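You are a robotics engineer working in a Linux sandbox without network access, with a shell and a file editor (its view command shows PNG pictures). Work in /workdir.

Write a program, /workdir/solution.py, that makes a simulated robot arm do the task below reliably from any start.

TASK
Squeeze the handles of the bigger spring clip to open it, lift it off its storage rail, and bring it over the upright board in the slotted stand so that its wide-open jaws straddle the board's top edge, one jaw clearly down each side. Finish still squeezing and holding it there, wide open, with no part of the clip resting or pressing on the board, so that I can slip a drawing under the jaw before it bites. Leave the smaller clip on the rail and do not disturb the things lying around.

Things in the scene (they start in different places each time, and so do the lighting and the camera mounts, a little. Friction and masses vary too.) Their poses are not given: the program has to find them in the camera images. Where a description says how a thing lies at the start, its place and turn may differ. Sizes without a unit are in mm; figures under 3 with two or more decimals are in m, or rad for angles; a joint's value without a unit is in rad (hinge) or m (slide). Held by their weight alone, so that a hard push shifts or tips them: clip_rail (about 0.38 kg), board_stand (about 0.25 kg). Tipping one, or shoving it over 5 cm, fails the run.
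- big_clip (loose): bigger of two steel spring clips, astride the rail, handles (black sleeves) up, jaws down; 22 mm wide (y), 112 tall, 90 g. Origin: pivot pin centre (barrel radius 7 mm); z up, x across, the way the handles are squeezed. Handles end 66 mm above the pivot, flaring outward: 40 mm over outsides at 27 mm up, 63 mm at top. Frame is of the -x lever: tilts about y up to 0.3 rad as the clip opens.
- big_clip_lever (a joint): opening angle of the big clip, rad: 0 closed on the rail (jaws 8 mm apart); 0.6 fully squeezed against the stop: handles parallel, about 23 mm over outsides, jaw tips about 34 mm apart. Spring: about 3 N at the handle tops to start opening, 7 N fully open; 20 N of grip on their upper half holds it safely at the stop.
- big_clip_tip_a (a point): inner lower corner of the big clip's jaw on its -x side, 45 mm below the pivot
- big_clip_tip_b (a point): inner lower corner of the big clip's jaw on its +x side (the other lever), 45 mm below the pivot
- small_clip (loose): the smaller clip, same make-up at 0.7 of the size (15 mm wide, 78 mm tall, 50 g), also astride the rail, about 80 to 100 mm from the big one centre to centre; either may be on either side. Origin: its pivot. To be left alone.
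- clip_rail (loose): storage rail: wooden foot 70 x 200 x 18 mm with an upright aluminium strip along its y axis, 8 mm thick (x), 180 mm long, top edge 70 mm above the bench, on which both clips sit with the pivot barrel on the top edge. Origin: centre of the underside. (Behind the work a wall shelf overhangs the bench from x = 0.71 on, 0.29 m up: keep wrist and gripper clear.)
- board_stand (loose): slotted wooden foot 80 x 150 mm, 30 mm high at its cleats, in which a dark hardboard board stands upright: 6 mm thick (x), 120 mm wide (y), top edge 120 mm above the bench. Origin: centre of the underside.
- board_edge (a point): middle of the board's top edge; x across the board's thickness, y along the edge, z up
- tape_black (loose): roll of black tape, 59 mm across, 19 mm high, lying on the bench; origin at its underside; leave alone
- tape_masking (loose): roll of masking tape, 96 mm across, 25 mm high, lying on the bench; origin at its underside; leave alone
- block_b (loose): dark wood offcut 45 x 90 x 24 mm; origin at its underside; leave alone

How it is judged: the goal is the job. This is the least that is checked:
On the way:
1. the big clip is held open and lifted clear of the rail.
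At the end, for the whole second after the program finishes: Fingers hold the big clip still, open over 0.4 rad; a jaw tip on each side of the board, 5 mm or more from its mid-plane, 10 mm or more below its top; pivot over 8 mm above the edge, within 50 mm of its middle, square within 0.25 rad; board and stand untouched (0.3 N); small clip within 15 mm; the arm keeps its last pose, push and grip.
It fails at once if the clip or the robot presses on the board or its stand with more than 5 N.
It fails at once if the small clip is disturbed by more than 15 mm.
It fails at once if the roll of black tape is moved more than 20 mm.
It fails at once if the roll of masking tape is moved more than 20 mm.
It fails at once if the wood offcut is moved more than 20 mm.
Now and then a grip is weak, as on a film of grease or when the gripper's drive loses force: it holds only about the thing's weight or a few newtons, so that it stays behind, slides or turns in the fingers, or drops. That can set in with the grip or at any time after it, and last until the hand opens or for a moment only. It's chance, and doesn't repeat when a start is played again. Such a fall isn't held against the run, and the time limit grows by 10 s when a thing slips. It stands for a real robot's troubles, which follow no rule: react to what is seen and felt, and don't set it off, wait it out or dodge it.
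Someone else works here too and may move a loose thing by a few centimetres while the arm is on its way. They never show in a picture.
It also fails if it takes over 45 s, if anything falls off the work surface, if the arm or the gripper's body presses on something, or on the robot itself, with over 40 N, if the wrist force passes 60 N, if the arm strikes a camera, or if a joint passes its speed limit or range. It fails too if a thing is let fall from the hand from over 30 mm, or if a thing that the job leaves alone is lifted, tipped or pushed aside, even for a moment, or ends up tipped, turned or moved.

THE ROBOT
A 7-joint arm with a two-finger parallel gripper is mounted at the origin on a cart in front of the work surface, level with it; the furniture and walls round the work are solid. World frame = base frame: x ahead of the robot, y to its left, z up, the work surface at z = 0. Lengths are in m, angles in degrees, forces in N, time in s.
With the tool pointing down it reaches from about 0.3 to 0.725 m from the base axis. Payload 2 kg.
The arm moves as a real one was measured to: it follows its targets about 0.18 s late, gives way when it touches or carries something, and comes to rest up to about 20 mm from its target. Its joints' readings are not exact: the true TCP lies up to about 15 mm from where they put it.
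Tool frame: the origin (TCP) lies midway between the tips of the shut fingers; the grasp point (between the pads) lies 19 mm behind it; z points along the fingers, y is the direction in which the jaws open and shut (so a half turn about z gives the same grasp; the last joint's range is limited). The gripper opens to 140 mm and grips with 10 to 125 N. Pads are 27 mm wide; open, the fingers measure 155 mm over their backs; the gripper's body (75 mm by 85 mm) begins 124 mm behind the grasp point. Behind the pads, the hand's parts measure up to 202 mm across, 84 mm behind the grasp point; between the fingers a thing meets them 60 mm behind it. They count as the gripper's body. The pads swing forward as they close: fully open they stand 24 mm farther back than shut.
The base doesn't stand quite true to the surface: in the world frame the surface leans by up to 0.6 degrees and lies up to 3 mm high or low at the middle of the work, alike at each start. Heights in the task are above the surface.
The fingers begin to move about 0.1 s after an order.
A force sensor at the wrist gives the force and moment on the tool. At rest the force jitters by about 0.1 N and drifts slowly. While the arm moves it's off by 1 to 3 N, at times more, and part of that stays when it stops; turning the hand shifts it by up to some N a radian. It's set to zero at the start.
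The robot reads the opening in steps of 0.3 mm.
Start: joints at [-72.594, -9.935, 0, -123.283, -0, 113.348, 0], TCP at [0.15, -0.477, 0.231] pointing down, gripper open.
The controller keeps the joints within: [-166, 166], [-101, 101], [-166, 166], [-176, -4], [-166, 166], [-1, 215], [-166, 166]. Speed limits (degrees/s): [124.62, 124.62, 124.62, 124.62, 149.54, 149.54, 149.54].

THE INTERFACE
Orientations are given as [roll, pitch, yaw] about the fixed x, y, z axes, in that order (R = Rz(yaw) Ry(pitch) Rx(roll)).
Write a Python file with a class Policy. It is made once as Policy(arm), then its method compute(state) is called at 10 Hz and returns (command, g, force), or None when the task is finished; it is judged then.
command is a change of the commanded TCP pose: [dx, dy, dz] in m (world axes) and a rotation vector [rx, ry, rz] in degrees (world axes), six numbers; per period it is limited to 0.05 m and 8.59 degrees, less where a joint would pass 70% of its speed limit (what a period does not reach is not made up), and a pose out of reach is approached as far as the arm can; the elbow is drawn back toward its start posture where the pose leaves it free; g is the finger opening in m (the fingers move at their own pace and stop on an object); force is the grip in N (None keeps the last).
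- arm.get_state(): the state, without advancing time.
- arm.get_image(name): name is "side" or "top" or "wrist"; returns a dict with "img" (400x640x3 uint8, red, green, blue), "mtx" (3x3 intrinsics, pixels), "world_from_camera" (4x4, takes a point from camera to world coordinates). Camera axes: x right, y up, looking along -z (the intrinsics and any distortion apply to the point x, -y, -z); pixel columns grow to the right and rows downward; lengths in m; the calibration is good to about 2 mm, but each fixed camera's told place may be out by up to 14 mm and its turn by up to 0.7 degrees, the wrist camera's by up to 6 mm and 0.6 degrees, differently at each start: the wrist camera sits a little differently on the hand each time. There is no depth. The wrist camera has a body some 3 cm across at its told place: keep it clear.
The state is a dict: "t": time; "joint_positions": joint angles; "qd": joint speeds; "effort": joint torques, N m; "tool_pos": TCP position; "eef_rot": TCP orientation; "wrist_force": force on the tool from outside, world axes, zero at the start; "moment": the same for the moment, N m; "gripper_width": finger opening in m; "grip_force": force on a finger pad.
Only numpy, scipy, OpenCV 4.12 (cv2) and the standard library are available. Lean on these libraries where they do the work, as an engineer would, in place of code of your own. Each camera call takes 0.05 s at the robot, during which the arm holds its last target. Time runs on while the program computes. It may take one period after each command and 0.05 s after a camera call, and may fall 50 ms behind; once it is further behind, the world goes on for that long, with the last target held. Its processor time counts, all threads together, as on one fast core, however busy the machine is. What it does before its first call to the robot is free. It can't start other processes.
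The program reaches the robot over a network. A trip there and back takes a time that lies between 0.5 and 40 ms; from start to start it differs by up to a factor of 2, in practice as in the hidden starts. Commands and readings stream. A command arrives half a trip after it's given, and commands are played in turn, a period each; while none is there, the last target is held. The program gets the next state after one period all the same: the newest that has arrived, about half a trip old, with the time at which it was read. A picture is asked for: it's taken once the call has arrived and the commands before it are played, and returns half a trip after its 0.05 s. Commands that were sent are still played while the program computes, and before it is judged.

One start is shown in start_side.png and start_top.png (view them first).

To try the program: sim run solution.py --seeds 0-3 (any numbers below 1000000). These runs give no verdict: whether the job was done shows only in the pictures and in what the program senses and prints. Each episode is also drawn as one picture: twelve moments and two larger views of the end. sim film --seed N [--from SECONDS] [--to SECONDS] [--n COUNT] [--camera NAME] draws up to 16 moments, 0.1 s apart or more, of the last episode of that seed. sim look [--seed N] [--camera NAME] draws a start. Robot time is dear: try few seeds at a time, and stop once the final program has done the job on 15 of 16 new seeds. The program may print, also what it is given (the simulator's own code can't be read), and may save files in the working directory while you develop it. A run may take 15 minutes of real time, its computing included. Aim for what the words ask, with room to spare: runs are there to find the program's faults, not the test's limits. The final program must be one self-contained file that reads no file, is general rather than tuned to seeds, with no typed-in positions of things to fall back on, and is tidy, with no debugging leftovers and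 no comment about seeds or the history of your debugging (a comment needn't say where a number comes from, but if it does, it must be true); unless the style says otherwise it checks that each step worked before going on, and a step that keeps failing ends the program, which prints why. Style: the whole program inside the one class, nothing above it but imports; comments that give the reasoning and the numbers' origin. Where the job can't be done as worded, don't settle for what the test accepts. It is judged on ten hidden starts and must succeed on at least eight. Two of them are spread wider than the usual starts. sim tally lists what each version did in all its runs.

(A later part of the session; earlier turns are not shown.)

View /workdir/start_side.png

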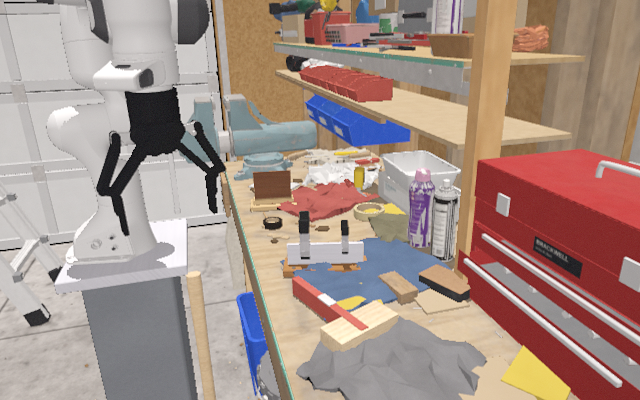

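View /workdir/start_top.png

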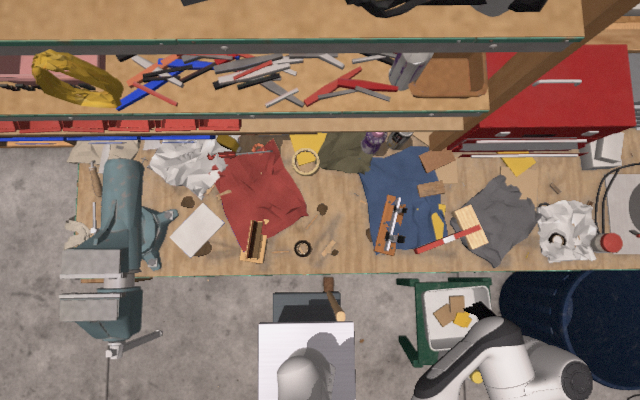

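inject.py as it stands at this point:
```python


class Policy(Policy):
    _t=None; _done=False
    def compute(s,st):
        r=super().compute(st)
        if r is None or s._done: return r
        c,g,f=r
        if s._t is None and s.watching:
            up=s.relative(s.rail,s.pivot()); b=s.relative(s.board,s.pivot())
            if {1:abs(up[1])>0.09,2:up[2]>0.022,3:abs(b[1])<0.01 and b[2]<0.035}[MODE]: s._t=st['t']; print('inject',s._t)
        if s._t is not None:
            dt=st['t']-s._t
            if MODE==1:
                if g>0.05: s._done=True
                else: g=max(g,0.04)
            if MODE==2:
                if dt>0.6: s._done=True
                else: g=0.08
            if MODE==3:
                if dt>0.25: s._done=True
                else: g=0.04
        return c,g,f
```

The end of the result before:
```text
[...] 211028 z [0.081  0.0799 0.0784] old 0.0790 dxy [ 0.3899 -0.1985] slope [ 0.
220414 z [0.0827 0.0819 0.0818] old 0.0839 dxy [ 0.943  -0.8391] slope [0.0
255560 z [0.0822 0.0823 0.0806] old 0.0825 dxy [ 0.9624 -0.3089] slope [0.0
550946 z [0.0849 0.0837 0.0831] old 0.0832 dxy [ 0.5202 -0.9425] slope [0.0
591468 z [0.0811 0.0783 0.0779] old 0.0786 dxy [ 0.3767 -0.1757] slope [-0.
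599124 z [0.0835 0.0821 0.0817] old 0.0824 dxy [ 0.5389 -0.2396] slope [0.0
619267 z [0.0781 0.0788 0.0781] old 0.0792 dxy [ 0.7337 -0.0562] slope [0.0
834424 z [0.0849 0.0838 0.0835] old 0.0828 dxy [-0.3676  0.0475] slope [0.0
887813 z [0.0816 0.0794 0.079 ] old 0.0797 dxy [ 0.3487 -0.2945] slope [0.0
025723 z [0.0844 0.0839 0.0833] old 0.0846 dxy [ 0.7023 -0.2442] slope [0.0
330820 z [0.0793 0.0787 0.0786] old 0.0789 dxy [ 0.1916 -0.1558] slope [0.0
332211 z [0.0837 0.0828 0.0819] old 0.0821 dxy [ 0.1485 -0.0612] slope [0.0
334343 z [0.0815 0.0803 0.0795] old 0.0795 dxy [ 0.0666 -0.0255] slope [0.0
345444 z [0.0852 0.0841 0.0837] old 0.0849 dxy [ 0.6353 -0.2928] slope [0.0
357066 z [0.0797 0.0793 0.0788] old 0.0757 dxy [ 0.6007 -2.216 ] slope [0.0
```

```bash
cd /workdir; sed -i 's/2:up\[2\]>0.022/2:up[2]>0.005/' inject.py; (cat master.py wrap.py inject.py; echo "MODE=2") > dev2.py; sim run dev2.py --seeds 126; cat solution.py
```

```text
seed 126: ran (30.66 s, 0.53 s of it while the program computed)
  peaks (forces smoothed over 0.04 s; joint_speed as a share of its limit): {'wrist_N': 6.1, 'joint_speed': 0.39}; upsets: ['board_stand was moved 18 mm at 25.7 s']
  printed:
    inject 8.6917
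    Slip at 8.9 s: fingers 36 mm apart, gripping with 5 N
    Holding the open clip: pivot 23 mm above the board's edge, -0 mm across it, +0 mm from its middle
    rail 6 minq 0.83 [0.5339 0.3176 0.0789 0.4463 0.0068 0.0515 0.0974 0.0101 0.0868] 0.8724031 0.9008028 0.35582215
    board 1 minq 0.98 [ 0.4215 -0.2462  0.1279  0.3894  0.0249] 0.9802707554890928 0.12188667861981438
    grip 38 minq 0.46 [-0.0163 -0.0006  0.0334 -0.315 ] 0.5797462 [0. 0.]
    track 17 minq 0.97 [ 0.4204 -0.231   0.1259  0.408   0.0249] 0.9724825786993558 [ 0.0004 -0.0001  0.0228]
    saved d/r_220550595.pkl
seed 126 drawn, picture: /workdir/pics/film_79_126.png
1 run
import cv2
import numpy as np
from scipy.spatial.transform import Rotation


class Policy:
    """Takes the big spring clip off its rail and holds it wide open astride the board.

    The fixed cameras only say roughly where rail and board are. Everything that needs millimetres
    is measured with the wrist camera, close up, because that cancels the error of the joint
    readings. Things are located by fitting the outlines of boxes of known size to the picture.

    A pose is [x, y, z, yaw, slope]. A thing's own x runs along the rail or the board's edge, y
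    across it, z up. The slope is its apparent sideways lean: the hand's tilt is known only to a
    degree or two. Units are m, rad, N and s.
    """

    # The hand leans 12 degrees toward the robot. That draws the wrist 5 cm back from the shelves
    # and lets the wrist camera see past the fingers to the jaws.
    LEAN = 0.21
    # Twice the 20 N that holds the clip at its stop.
    GRIP_FORCE = 40.0
    # Finger opening read with the clip at its stop (measured: 19.8 to 20.4 mm).
    SQUEEZED = 0.020
    # TCP above the pivot before squeezing. The handle tops rise as they close and push the arm up
    # by some 6 mm, which leaves the pads on the sleeves.
    GRASP_HEIGHT = 0.027
    # Pivot above the board's edge. The open jaws reach 42 mm below the pivot and the barrel 7 mm:
    # hovering leaves 18 mm under the tips; at the end the tips are 22 mm down, the barrel 13 mm up.
    CARRY, HOVER, STRADDLE = 0.075, 0.060, 0.020
    # Board edge (120 mm) above the pivot of the clip on the rail (70 + 7 mm).
    EDGE_OVER_PIVOT = 0.043

    CORNERS = np.array([[i, j, k] for i in (-1, 1) for j in (-1, 1) for k in (-1, 1)], float)
    FACES = np.array([[0, 1, 3, 2], [4, 6, 7, 5], [0, 4, 5, 1], [2, 3, 7, 6], [0, 2, 6, 4], [1, 5, 7, 3]])

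    class Failed(Exception):
        """A step keeps failing; the program ends."""

    class Slipped(Exception):
        """The clip no longer sits in the fingers as it was gripped."""

    class Moved(Exception):
        """The thing being approached is not where it was last seen."""

    def __init__(self, arm):
        cv2.setNumThreads(1)
        self.arm = arm
        self.job = None
        self.opening = 0.14
        self.watching = False
        self.unseen = 0
        self.disturbed = False
        # Each box edge as (corner, corner, face on one side, face on the other).
        self.edges = np.array([(a, b, i, j) for i, f in enumerate(self.FACES)
                               for a, b in zip(f, np.roll(f, -1)) if a < b
                               for j, g in enumerate(self.FACES) if j != i and a in g and b in g])
        # Sizes from the task. The strip is placed relative to the big clip's pivot; of the board,
        # 90 mm show above the cleats.
        self.strip = self.box([-0.09, -0.004, -0.059], [0.09, 0.004, -0.007])[None]
        self.plate = self.box([-0.06, -0.003, -0.09], [0.06, 0.003, 0.0])[None]
        # The big clip's visible parts about its pivot, as measured in wrist pictures:
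        # the flaring sleeves when shut; sleeves, black tips and steel jaws when open.
        sleeve = self.box([-0.011, 0, 0], [0.011, 0, 0])
        sleeve[:, 1:] = ([0.0187, 0.031] + (self.CORNERS[:, 2:] > 0) * [0.0113, 0.035]
                         + (self.CORNERS[:, 1:2] < 0) * [-0.005, 0.0016])
        self.shut_sleeves = self.pair(sleeve)
        self.open_sleeves = self.pair(self.box([-0.011, 0.0038, 0.037], [0.011, 0.0095, 0.072]))
        self.open_tips = self.pair(self.box([-0.0055, 0.0145, -0.042], [0.0055, 0.0215, -0.032]))
        self.open_jaws = self.pair(self.box([-0.011, 0.014, -0.029], [0.011, 0.0205, -0.005]))

    def compute(self, state):
        self.state = state
        self.pos = np.array(state["tool_pos"])
        self.rot = Rotation.from_euler("xyz", state["eef_rot"], degrees=True)
        if self.job is None:
            self.targets = [(self.pos, self.rot)] * 3
            self.job = self.run()
        try:
            return next(self.job), self.opening, self.GRIP_FORCE
        except StopIteration:
            return None
        except self.Failed as why:
            print(f"Giving up at {state['t']:.1f} s: {why}")
            return None

    # ------------------------------------------------------------------ the job

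    def run(self):
        tool = np.eye(4)
        tool[:3, :3], tool[:3, 3] = self.rot.as_matrix(), self.pos
        self.mount = self.told_mount = np.linalg.inv(tool) @ self.arm.get_image("wrist")["world_from_camera"]
        self.rail, self.board = self.survey()
        for _ in range(3):
            try:
                yield from self.retry(self.reach_clip, "the big clip cannot be found on its rail")
                yield from self.squeeze_and_lift()
                yield from self.retry(self.straddle_board, "the jaws cannot be lined up with the board")
                return
            except self.Slipped as why:
                print(f"Slip at {self.state['t']:.1f} s: {why}")
                yield from self.put_back()
        raise self.Failed("the clip keeps slipping")

    def retry(self, approach, complaint):
        """Repeats an approach whose goal was shifted or misjudged, backing straight up first."""
        for _ in range(3):
            try:
                return (yield from approach())
            except self.Moved as why:
                print(f"Looking again at {self.state['t']:.1f} s: {why}")
                yield from self.rise()
        raise self.Failed(complaint)

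    def reach_clip(self):
        """Ends with the wide-open fingers centred on the big clip's handles, 38 mm clear of each."""
        # From here the whole rail lies in the picture, between the fingers.
        centre = self.shifted(self.rail, self.rail[5])
        yield from self.move(self.shifted(centre, -0.02, 0, 0.145)[:3], self.hand(centre[3]), 0.3)
        yield from self.wait(4)
        view = self.look()
        self.calibrate(view)
        self.fit_rail(view, self.search_rail(view, centre))
        # A second look from just above the handles, then down beside them.
        yield from self.move(self.grasp_point() + [0, 0, 0.05], self.hand(self.rail[3]), 0.1)
        yield from self.wait(4)
        self.fit_rail(self.look(), self.rail)
        free_force = self.state["wrist_force"]
        for _ in range(3):
            for command in self.move(self.grasp_point(), self.hand(self.rail[3]), 0.08):
                yield command
                # Motion alone shows up to 3 N.
                self.feel_contact(free_force, 6)
            yield from self.settle([0.004, 0.0015, 0.003])
            self.fit_rail(self.look(), self.rail)
            error = self.relative(self.rail, self.pos) - self.relative(self.rail, self.grasp_point())
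            if (abs(error) < [0.005, 0.003, 0.004]).all():
                return
        raise self.Moved("the fingers are not centred on the handles")

    def grasp_point(self):
        # 2 mm ahead of an upright clip, the leaning pads cross the sleeves 45 mm above the pivot.
        raised, tilt = self.rail[7:]
        return self.shifted(self.rail, 0.002 + 0.045 * np.sin(tilt), 0.045 * self.rail[4], raised + self.GRASP_HEIGHT)[:3]

    def squeeze_and_lift(self):
        # Quickly to the handle tops (63 mm), then at 80 mm/s, so the arm can give way.
        self.opening = 0.07
        yield from self.wait(3)
        for self.opening in np.arange(0.07, 0.01, -0.008):
            yield from self.wait(1)
        self.opening = 0.0
        # A clip that hung high on the rail is lowered until its barrel rests on the edge. That
        # fixes how far out of the fingers the pivot is; the picture gives the rest.
        raised, tilt = self.rail[7:]
        pos, rot = self.targets[-1]
        yield from self.move(pos - [0, 0, max(raised, 0)], rot, 0.05)
        yield from self.wait(3)
        x, _, z = self.rot.inv().apply(self.rail[:3] - self.pos)
        self.grip = self.first_grip = np.array([x + 0.003, 0, z, -self.LEAN - tilt])
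        self.slip = np.zeros(2)
        self.feel_grip()
        self.measure_grip(self.look())
        self.watching = True
        # A short trial lift, with the jaws still round the rail: a weak grip shows here, where
        # the clip has nowhere to fall.
        pos, rot = self.targets[-1]
        yield from self.move(pos + [0, 0, 0.025], rot, 0.07)
        yield from self.wait(3)
        self.check_grip(self.look())
        yield from self.rise()

    def straddle_board(self):
        """Ends with the open jaws at rest, one down each side of the board."""
        # From 100 mm to one side the board's whole face shows, and its length gives its distance.
        # The rail's side is on the way; the other is used if that would crowd the shelves.
        self.board[2] = self.rail[2] + self.EDGE_OVER_PIVOT
        side = np.sign(self.relative(self.board, self.rail[:3])[1])
        lookouts = self.shifted(self.board, 0, np.array([0.1, -0.1]) * side, self.CARRY)
        lookout = lookouts[0 if lookouts[0, 0] < 0.62 else lookouts[:, 0].argmin()]
        yield from self.move(*self.holding(lookout), 0.16)
        yield from self.wait(3)
        self.measure_board(self.look())
        yield from self.move(*self.holding(self.shifted(self.board, 0, 0, self.HOVER)), 0.1)
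        yield from self.wait(4)
        # The jaws clear the board by 11 mm a side and the stand may be shifted at any moment, so
        # the way down is steered by a picture of clip and board in every period.
        free_force = self.state["wrist_force"]
        height, steady = self.HOVER, 0
        for _ in range(60):
            view = self.look()
            self.check_grip(view)
            self.track_board(view)
            # Half the 5 N the board may take; motion this slow shows about 1 N.
            self.feel_contact(free_force, 2.5)
            along, across, above = self.relative(self.board, (view["tool"] @ np.r_[self.grip[:3], 1])[:3])
            if abs(across) > 0.013:
                raise self.Moved("the board is not between the jaws")
            skew = view["tool"][:2, 1] @ [np.cos(self.board[3]), np.sin(self.board[3])]
            if (np.abs([along, across, above - self.STRADDLE, skew]) < [0.012, 0.0025, 0.003, 0.08]).all():
                # Five good pictures in a row, with the target left alone, show the arm at rest.
                steady += 1
                if steady == 5:
                    print(f"Holding the open clip: pivot {above * 1000:.0f} mm above the board's edge, "
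                          f"{across * 1000:+.0f} mm across it, {along * 1000:+.0f} mm from its middle")
                    return
                yield from self.wait(1)
                continue
            steady = 0
            # Down only while centred; otherwise the height is held until it is.
            height = np.clip(height - 0.0045 if abs(across) < 0.0045 else above, self.STRADDLE, self.HOVER)
            pos, rot = self.holding(self.shifted(self.board, 0, 0, height))
            last = self.targets[-1][0]
            yield from self.tick(last + np.clip(pos - last, -0.008, 0.008), rot, gain=0.25)
        raise self.Moved("the jaws do not come to rest round the board")

    def put_back(self):
        """After a slip the grip is not to be trusted. If the clip is still in the fingers it is set
        back on its rail, the one place where it stands upright; then the hand opens for a new grip."""
        self.watching = False
        self.disturbed = True
        # With the jaws still round the rail, the way back is straight down.
        if (abs(self.relative(self.rail, self.pivot())) > [0.02, 0.008, 0.04]).any():
            yield from self.rise()
            if self.still_held():
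                yield from self.move(*self.holding(self.shifted(self.rail, 0, 0, self.EDGE_OVER_PIVOT + self.CARRY)), 0.16)
            for _ in range(3):
                if not self.still_held():
                    break
                yield from self.move(*self.holding(self.shifted(self.rail, 0, 0, self.HOVER + 0.005)), 0.1)
                yield from self.settle([0.008, 0.002, 0.008])
                self.track_strip(self.look())
                if (abs(self.relative(self.rail, self.pivot())[:2]) < [0.01, 0.003]).all():
                    break
        if self.still_held():
            # Down until the barrel presses on the rail.
            free_force = self.state["wrist_force"]
            for command in self.move(*self.holding(self.shifted(self.rail, 0, 0, -0.005)), 0.045):
                yield command
                if self.state["wrist_force"][2] - free_force[2] > 4:
                    break
            yield from self.wait(4)
        for self.opening in np.arange(self.state["gripper_width"], 0.075, 0.01):
            yield from self.wait(1)
        self.opening = 0.14
        yield from self.wait(2)
        yield from self.rise()

    def rise(self):
        """Straight up, until a held clip's jaws are 33 mm above the board and the small clip."""
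        # The target runs ahead of the arm, so on the way down it first has to jump back above it.
        pos, rot = self.targets[-1]
        pos = np.r_[pos[:2], np.clip(self.pos[2] + 0.005, pos[2], pos[2] + 0.03)]
        yield from self.tick(pos, rot)
        top = self.rail[2] + self.EDGE_OVER_PIVOT + self.CARRY + self.GRASP_HEIGHT + 0.006
        yield from self.move(np.r_[pos[:2], max(top, pos[2])], rot, 0.1)
        yield from self.wait(2)

    # ------------------------------------------------------------------ watching the grip

    def squeezed(self):
        # 3 mm more opening is the clip closing by 0.04 rad; 3 mm less means it has left the pads.
        return abs(self.state["gripper_width"] - self.SQUEEZED) < 0.003

    def feel_grip(self):
        width, force = self.state["gripper_width"], self.state["grip_force"]
        if not self.squeezed() or force < 0.4 * self.GRIP_FORCE:
            raise self.Slipped(f"fingers {width * 1000:.0f} mm apart, gripping with {force:.0f} N")

    def check_grip(self, view):
        self.unseen = 0
< truncated lines 285-443 >
        return np.array([self.match(view, big, dark, gap), self.match(view, small, dark, gap),
                         self.match(view, strip, grey, gap, 10)])

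    def rail_spread(self, size):
        """Search widths for a rail pose. Only after a slip can the clip be raised or tilted."""
        loose = 1 if self.disturbed else 1e-5
        return size * np.array([1, 1, 2, 5, 6, 1, 1, 2 * loose, 25 * loose])

    def search_rail(self, view, centre):
        """Wide search, part by part: the big clip's sleeves; the small clip, which gives the rail's
        direction; last the strip, which may not show against white paper. The small clip or the
        black tape can pass for the big sleeves, so three places are followed up."""
        dark, grey = self.features(view, 2)

        def score(poses):
            return self.rail_scores(view, poses, dark, grey, 3).sum(0)

        places = self.shifted(centre, *self.grid(np.arange(-0.12, 0.12, 0.004), np.arange(-0.07, 0.07, 0.003)).T)
        places[:, 7:] = 0
        likeness = self.match(view, self.place(self.shut_sleeves, places), dark, 3, 2)
        # The clips start 80 to 100 mm apart; a slip may change that.
        apart = np.arange(0.06, 0.125, 0.004)
        turn, other = self.grid(np.arange(-0.35, 0.35, 0.025), np.r_[-apart, apart]).T
        candidates = []
        for _ in range(3):
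            best = places[likeness.argmax()]
            likeness[np.linalg.norm(places[:, :2] - best[:2], axis=1) < 0.03] = -1
            poses = self.shifted(best, 0, 0, 0, turn)
            poses[:, 5], poses[:, 6] = other / 2, other
            poses = np.tile(poses[score(poses).argmax()], (25, 1))
            poses[:, 5] += np.linspace(-0.024, 0.024, 25)
            candidates.append(self.climb(score, poses[score(poses).argmax()], self.rail_spread(0.003)))
        return candidates[score(np.array(candidates)).argmax()]

    def fit_rail(self, view, pose):
        # The strip counts most: its length gives the distance.
        for gap, blur, size in ((2, 1.2, 0.002), (1, 0.6, 0.0007)):
            dark, grey = self.features(view, blur)
            pose = self.climb(lambda xs: [1, 0.5, 1.5] @ self.rail_scores(view, xs, dark, grey, gap),
                              pose, self.rail_spread(size), 16 if self.disturbed else 10)
        big, small, strip = self.rail_scores(view, pose[None], dark, grey, 1.5)[:, 0]
        # The three parts summed to over 1.8 in true fits and to under 0.8 with the big clip gone.
        if min(big, small) < 0.3 or big + small + strip < 1.15:
            raise self.Moved("rail and clips do not match the picture")
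        self.rail = pose

    def track_strip(self, view):
        """Finds the rail again, from the strip and the small clip, past the clip in the hand."""
        dark, grey = (self.hide_hand(view, feature) for feature in self.features(view, 1))

        def score(poses):
            return self.rail_scores(view, poses, dark, grey, 2)[1:].sum(0)

        along, across, turn = self.grid(np.arange(-0.04, 0.041, 0.005), np.arange(-0.04, 0.041, 0.002), [-0.07, 0, 0.07]).T
        poses = self.shifted(self.rail, along, across, 0, turn)
        pose = self.climb(score, poses[score(poses).argmax()], [0.002, 0.001, 1e-7, 0.02] + [1e-7] * 5)
        # Hand and clip hide much of it, so only a clearly better fit shows that it was shifted.
        if score(pose[None])[0] > score(self.rail[None])[0] + 0.1:
            self.rail = pose

    def grip_score(self, view, grips, dark, grey):
        """A grip is the held clip's pivot in the tool frame, then the hand's pitch with it upright."""
        in_tool = dict(view, world_from_camera=self.mount)
        c, s = np.cos(grips[:, 3, None, None]), np.sin(grips[:, 3, None, None])
        total = 0
        for part, feature in ((self.open_sleeves, dark), (self.open_tips, dark), (self.open_jaws, grey)):
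            x, y, z = np.moveaxis(part, -1, 0)
            boxes = self.points(c * x - s * z, -y, -s * x - c * z) + grips[:, None, None, :3]
            total = total + self.match(in_tool, boxes, feature, 1.5, 5)
        return total / 3

    def measure_grip(self, view):
        """Where the freshly squeezed clip sits between the pads, given how far out of them it is."""
        dark, grey = self.features(view, 0.8)
        grips = self.grip + self.grid(np.arange(-0.012, 0.012, 0.001), [0], [0], np.arange(-0.2, 0.2, 0.02))
        grip = grips[self.grip_score(view, grips, dark, grey).argmax()]
        grip = self.climb(lambda xs: self.grip_score(view, xs, dark, grey), grip, [0.001, 0.001, 1e-7, 0.01])
        quality = self.grip_score(view, grip[None], dark, grey)[0]
        # A properly held clip scored 0.4 to 0.6, depending on what lay behind it.
        if quality < 0.2:
            raise self.Slipped("the open clip does not show between the fingers")
        self.grip = self.first_grip = grip

    def track_grip(self, view):
        """Updates how far the clip has slid along itself and turned since it was squeezed."""
        dark, grey = self.features(view, 0.8)

        def best_of(slips):
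            # The turn is about the middle of the sleeves, 55 mm above the pivot.
            slide, old, new = slips[:, 0], self.first_grip[3], self.first_grip[3] + slips[:, 1]
            x = slide * np.sin(old) + 0.055 * (np.sin(new) - np.sin(old))
            z = slide * np.cos(old) + 0.055 * (np.cos(new) - np.cos(old))
            grips = self.first_grip + self.points(x, 0, z, new - old)
            scores = self.grip_score(view, grips, dark, grey)
            return scores.max(), slips[scores.argmax()], grips[scores.argmax()]

        found = best_of(self.slip + self.grid(np.arange(-0.003, 0.0031, 0.001), np.arange(-0.03, 0.031, 0.01)))
        if found[0] < 0.4:
            # A dull background lowers every score; only a clearly better pose means a sudden slip.
            wide = best_of(self.grid(np.arange(-0.009, 0.036, 0.0015), np.arange(-0.6, 0.6, 0.025)))
            if wide[0] > found[0] + 0.05:
                found = wide
        quality, self.slip, self.grip = found

    def board_map(self, view, blur):
        """High where the picture looks like hardboard."""
        # Measured in light and shade alike: the board has hue 0.37 and log(r/g) 0.45, wood over 0.5
        # and under 0.3, red cloth a hue of 0.1. Even its lit edge is darker than 100.
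        r, g, b = cv2.split(cv2.GaussianBlur(view["img"], (0, 0), 0.5).astype(np.float32) + 1)
        hue = (g - b) / np.maximum(r - b, 1)
        unlike = (np.clip((abs(hue - 0.37) - 0.06) / 0.1, 0, 1) + np.clip((0.42 - np.log(r / g)) / 0.2, 0, 1)
                  + np.clip(((r + g) / 2 - 95) / 60, 0, 1.5))
        return self.hide_hand(view, cv2.GaussianBlur(-unlike, (0, 0), blur))

    def hide_hand(self, view, feature):
        """Blanks (NaN) what the held clip, pads, knuckles and links cover: one box round each."""
        in_tool = dict(view, world_from_camera=self.mount)
        for x, y, back, front in ((self.grip[0] + 0.042 * np.sin(self.grip[3]) - 0.009, 0.024, 0, self.grip[2] + 0.044),
                                  (-0.016, 0.02, -0.06, 0), (-0.018, 0.027, -0.09, -0.055), (-0.016, 0.04, -0.15, -0.08)):
            corners = self.project(in_tool, self.box([x, -y, back], [0.016, y, front]))
            cv2.fillConvexPoly(feature, cv2.convexHull(np.rint(corners).astype(np.int32)), np.nan)
        return feature

    def board_score(self, view, poses, feature, gap, samples):
        """Matched outline less unmatched outline, and how much outline shows (both in pixels).
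        Each edge counts 20 pixels extra, since the short ones alone fix the board lengthwise."""
        step, length = self.edge_steps(view, self.place(self.plate, poses), feature, gap, samples)
        weight = (length + 20 * (length > 0))[..., None] / samples
        return np.nansum((step - 0.35) * weight, (1, 2, 3)), (np.isfinite(step) * weight).sum((1, 2, 3))

    def board_quality(self, view, pose, feature):
        score, shown = self.board_score(view, pose[None], feature, 1.5, 16)
        return score[0] / max(shown[0], 100) + 0.35

    def search_board(self, view, turns):
        """The best board pose within 6 or 7 cm of the last known one, at the same height."""
        along, across, turn = self.grid(np.arange(-0.06, 0.061, 0.005), np.arange(-0.069, 0.07, 0.003), turns).T
        poses = self.shifted(self.board, along, across, 0, turn)
        return poses[self.board_score(view, poses, self.board_map(view, 1.5), 2.5, 4)[0].argmax()]

    def measure_board(self, view):
        """The board's full pose, from a picture that shows its face."""
        pose = self.search_board(view, np.arange(-0.28, 0.29, 0.07))
        for gap, blur, size in ((2.5, 1.5, 0.003), (2, 0.8, 0.002), (1, 0.3, 0.0007)):
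            feature = self.board_map(view, blur)
            pose = self.climb(lambda xs: self.board_score(view, xs, feature, gap, 16)[0],
                              pose, size * np.array([1, 1, 2, 8, 5]), 10)
        # The edge's height also follows from the rail's, but for the bench's lean and the readings'
        # error over that distance: a check on the fit, and a third of the answer.
        expected = self.rail[2] + self.EDGE_OVER_PIVOT
        quality = self.board_quality(view, pose, feature)
        if quality < 0.7 or abs(pose[2] - expected) > 0.018:
            raise self.Moved("the board does not match the picture")
        pose[2] += (expected - pose[2]) / 3
        self.board = pose

    def track_board(self, view):
        """Follows the board's place and direction from above, where its height cannot be judged."""
        feature = self.board_map(view, 0.6)

        def refined(pose):
            pose = self.climb(lambda xs: self.board_score(view, xs, feature, 1.5, 12)[0],
                              pose, [0.002, 0.002, 1e-7, 0.012, 1e-7])
            return self.board_quality(view, pose, feature), pose

        quality, pose = refined(self.board)
        # True fits scored about 0.9 or more; less than that suggests the stand has been shifted.
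        if quality < 0.87:
            quality, pose = max((quality, pose), refined(self.search_board(view, [-0.07, 0, 0.07])), key=lambda fit: fit[0])
        if quality < 0.7:
            raise self.Moved("the board is not where it was")
        self.board = pose

    # ------------------------------------------------------------------ outline fitting

    @staticmethod
    def features(view, blur):
        """Darkness (sleeves, fingers) and greyness (metal), scaled so that a clear edge is about 1."""
        r, g, b = cv2.split(cv2.GaussianBlur(view["img"], (0, 0), blur).astype(np.float32))
        high, low = cv2.max(cv2.max(r, g), b), cv2.min(cv2.min(r, g), b)
        return -high / 80, (low - high) / 60

    def edge_steps(self, view, boxes, feature, gap, samples):
        """For boxes[pose, box, corner]: at points along each edge, how much higher the feature is
        `gap` pixels inside the outline than outside (-1 to 1); and each edge's length in the outline.
        Only differences are used, so shadows and glare matter little."""
        uv = self.project(view, boxes)
        d1 = uv[..., self.FACES[:, 2], :] - uv[..., self.FACES[:, 0], :]
        d2 = uv[..., self.FACES[:, 3], :] - uv[..., self.FACES[:, 1], :]
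        facing = (d1[..., 0] * d2[..., 1] < d1[..., 1] * d2[..., 0]).astype(np.float32)
        # An edge is on the outline where a face turned to the camera meets one turned away.
        side = facing[..., self.edges[:, 2]] - facing[..., self.edges[:, 3]]
        start = uv[..., self.edges[:, 0], :]
        run = uv[..., self.edges[:, 1], :] - start
        length = np.hypot(run[..., 0], run[..., 1]) + 1e-6
        outward = (np.stack([-run[..., 1], run[..., 0]], -1) * (side / length)[..., None])[..., None, :]
        points = start[..., None, :] + run[..., None, :] * (np.arange(samples, dtype=np.float32)[:, None] + 0.5) / samples
        inner, outer = (cv2.remap(feature, (points + d * outward).reshape(len(boxes), -1, 2), None,
                                  cv2.INTER_LINEAR, borderMode=cv2.BORDER_REPLICATE) for d in (-gap, gap))
        return np.tanh(inner - outer).reshape(points.shape[:-1]), length * abs(side)

    def match(self, view, boxes, feature, gap, samples=4):
        """Mean edge step per pose. Edges count up to 20 pixels each, so that short ends have a say."""
        step, length = self.edge_steps(view, boxes, feature, gap, samples)
        weight = np.minimum(length, 20)
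        return (np.nan_to_num(step).mean(-1) * weight).sum((1, 2)) / weight.sum((1, 2))

    @staticmethod
    def climb(score, x, spread, rounds=8):
        """Cross-entropy search for a maximum near x. It scores 60 poses per array operation, which
        is what keeps a fit to a few hundredths of a second."""
        rng = np.random.default_rng(0)
        shape = np.diag(spread)
        for _ in range(rounds):
            tries = x + rng.standard_normal((60, len(x))) @ shape
            tries[0] = x
            best = tries[np.argsort(-score(tries))[:10]]
            shape = np.linalg.cholesky(0.4 * shape.T @ shape + 0.6 * (best - x).T @ (best - x) / len(best)).T
            x = best.mean(0)
        return x

    # ------------------------------------------------------------------ geometry

    def box(self, low, high):
        low, high = np.array(low), np.array(high)
        return (low + high) / 2 + self.CORNERS * (high - low) / 2

    @staticmethod
    def pair(box):
        """A box and its twin, half a turn about z away."""
        return np.array([box, box * [-1, -1, 1]])

    @staticmethod
    def grid(*axes):
        return np.stack(np.meshgrid(*axes, indexing="ij"), -1).reshape(-1, len(axes))

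    @staticmethod
    def points(*coordinates):
        return np.stack(np.broadcast_arrays(*coordinates), -1)

    def place(self, boxes, poses):
        c, s = np.cos(poses[:, 3, None, None]), np.sin(poses[:, 3, None, None])
        x, y, z = np.moveaxis(boxes, -1, 0)
        y = y + poses[:, 4, None, None] * z
        return self.points(c * x - s * y, s * x + c * y, z) + poses[:, None, None, :3]

    def shifted(self, pose, along, across=0, up=0, turn=0):
        """The pose moved in its own axes; arrays of steps give an array of poses."""
        c, s = np.cos(pose[3]), np.sin(pose[3])
        return pose + self.points(c * along - s * across, s * along + c * across, up, turn, *np.zeros(len(pose) - 4))

    @staticmethod
    def relative(pose, point):
        """A world point in the pose's own axes."""
        return Rotation.from_euler("z", -pose[3]).apply(point - pose[:3])

    @staticmethod
    def project(view, points):
        pose, k = view["world_from_camera"], view["mtx"]
        c = (points - pose[:3, 3]) @ pose[:3, :3]
        return np.stack([k[0, 2] - k[0, 0] * c[..., 0] / c[..., 2],
                         k[1, 2] + k[1, 1] * c[..., 1] / c[..., 2]], -1).astype(np.float32)
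```

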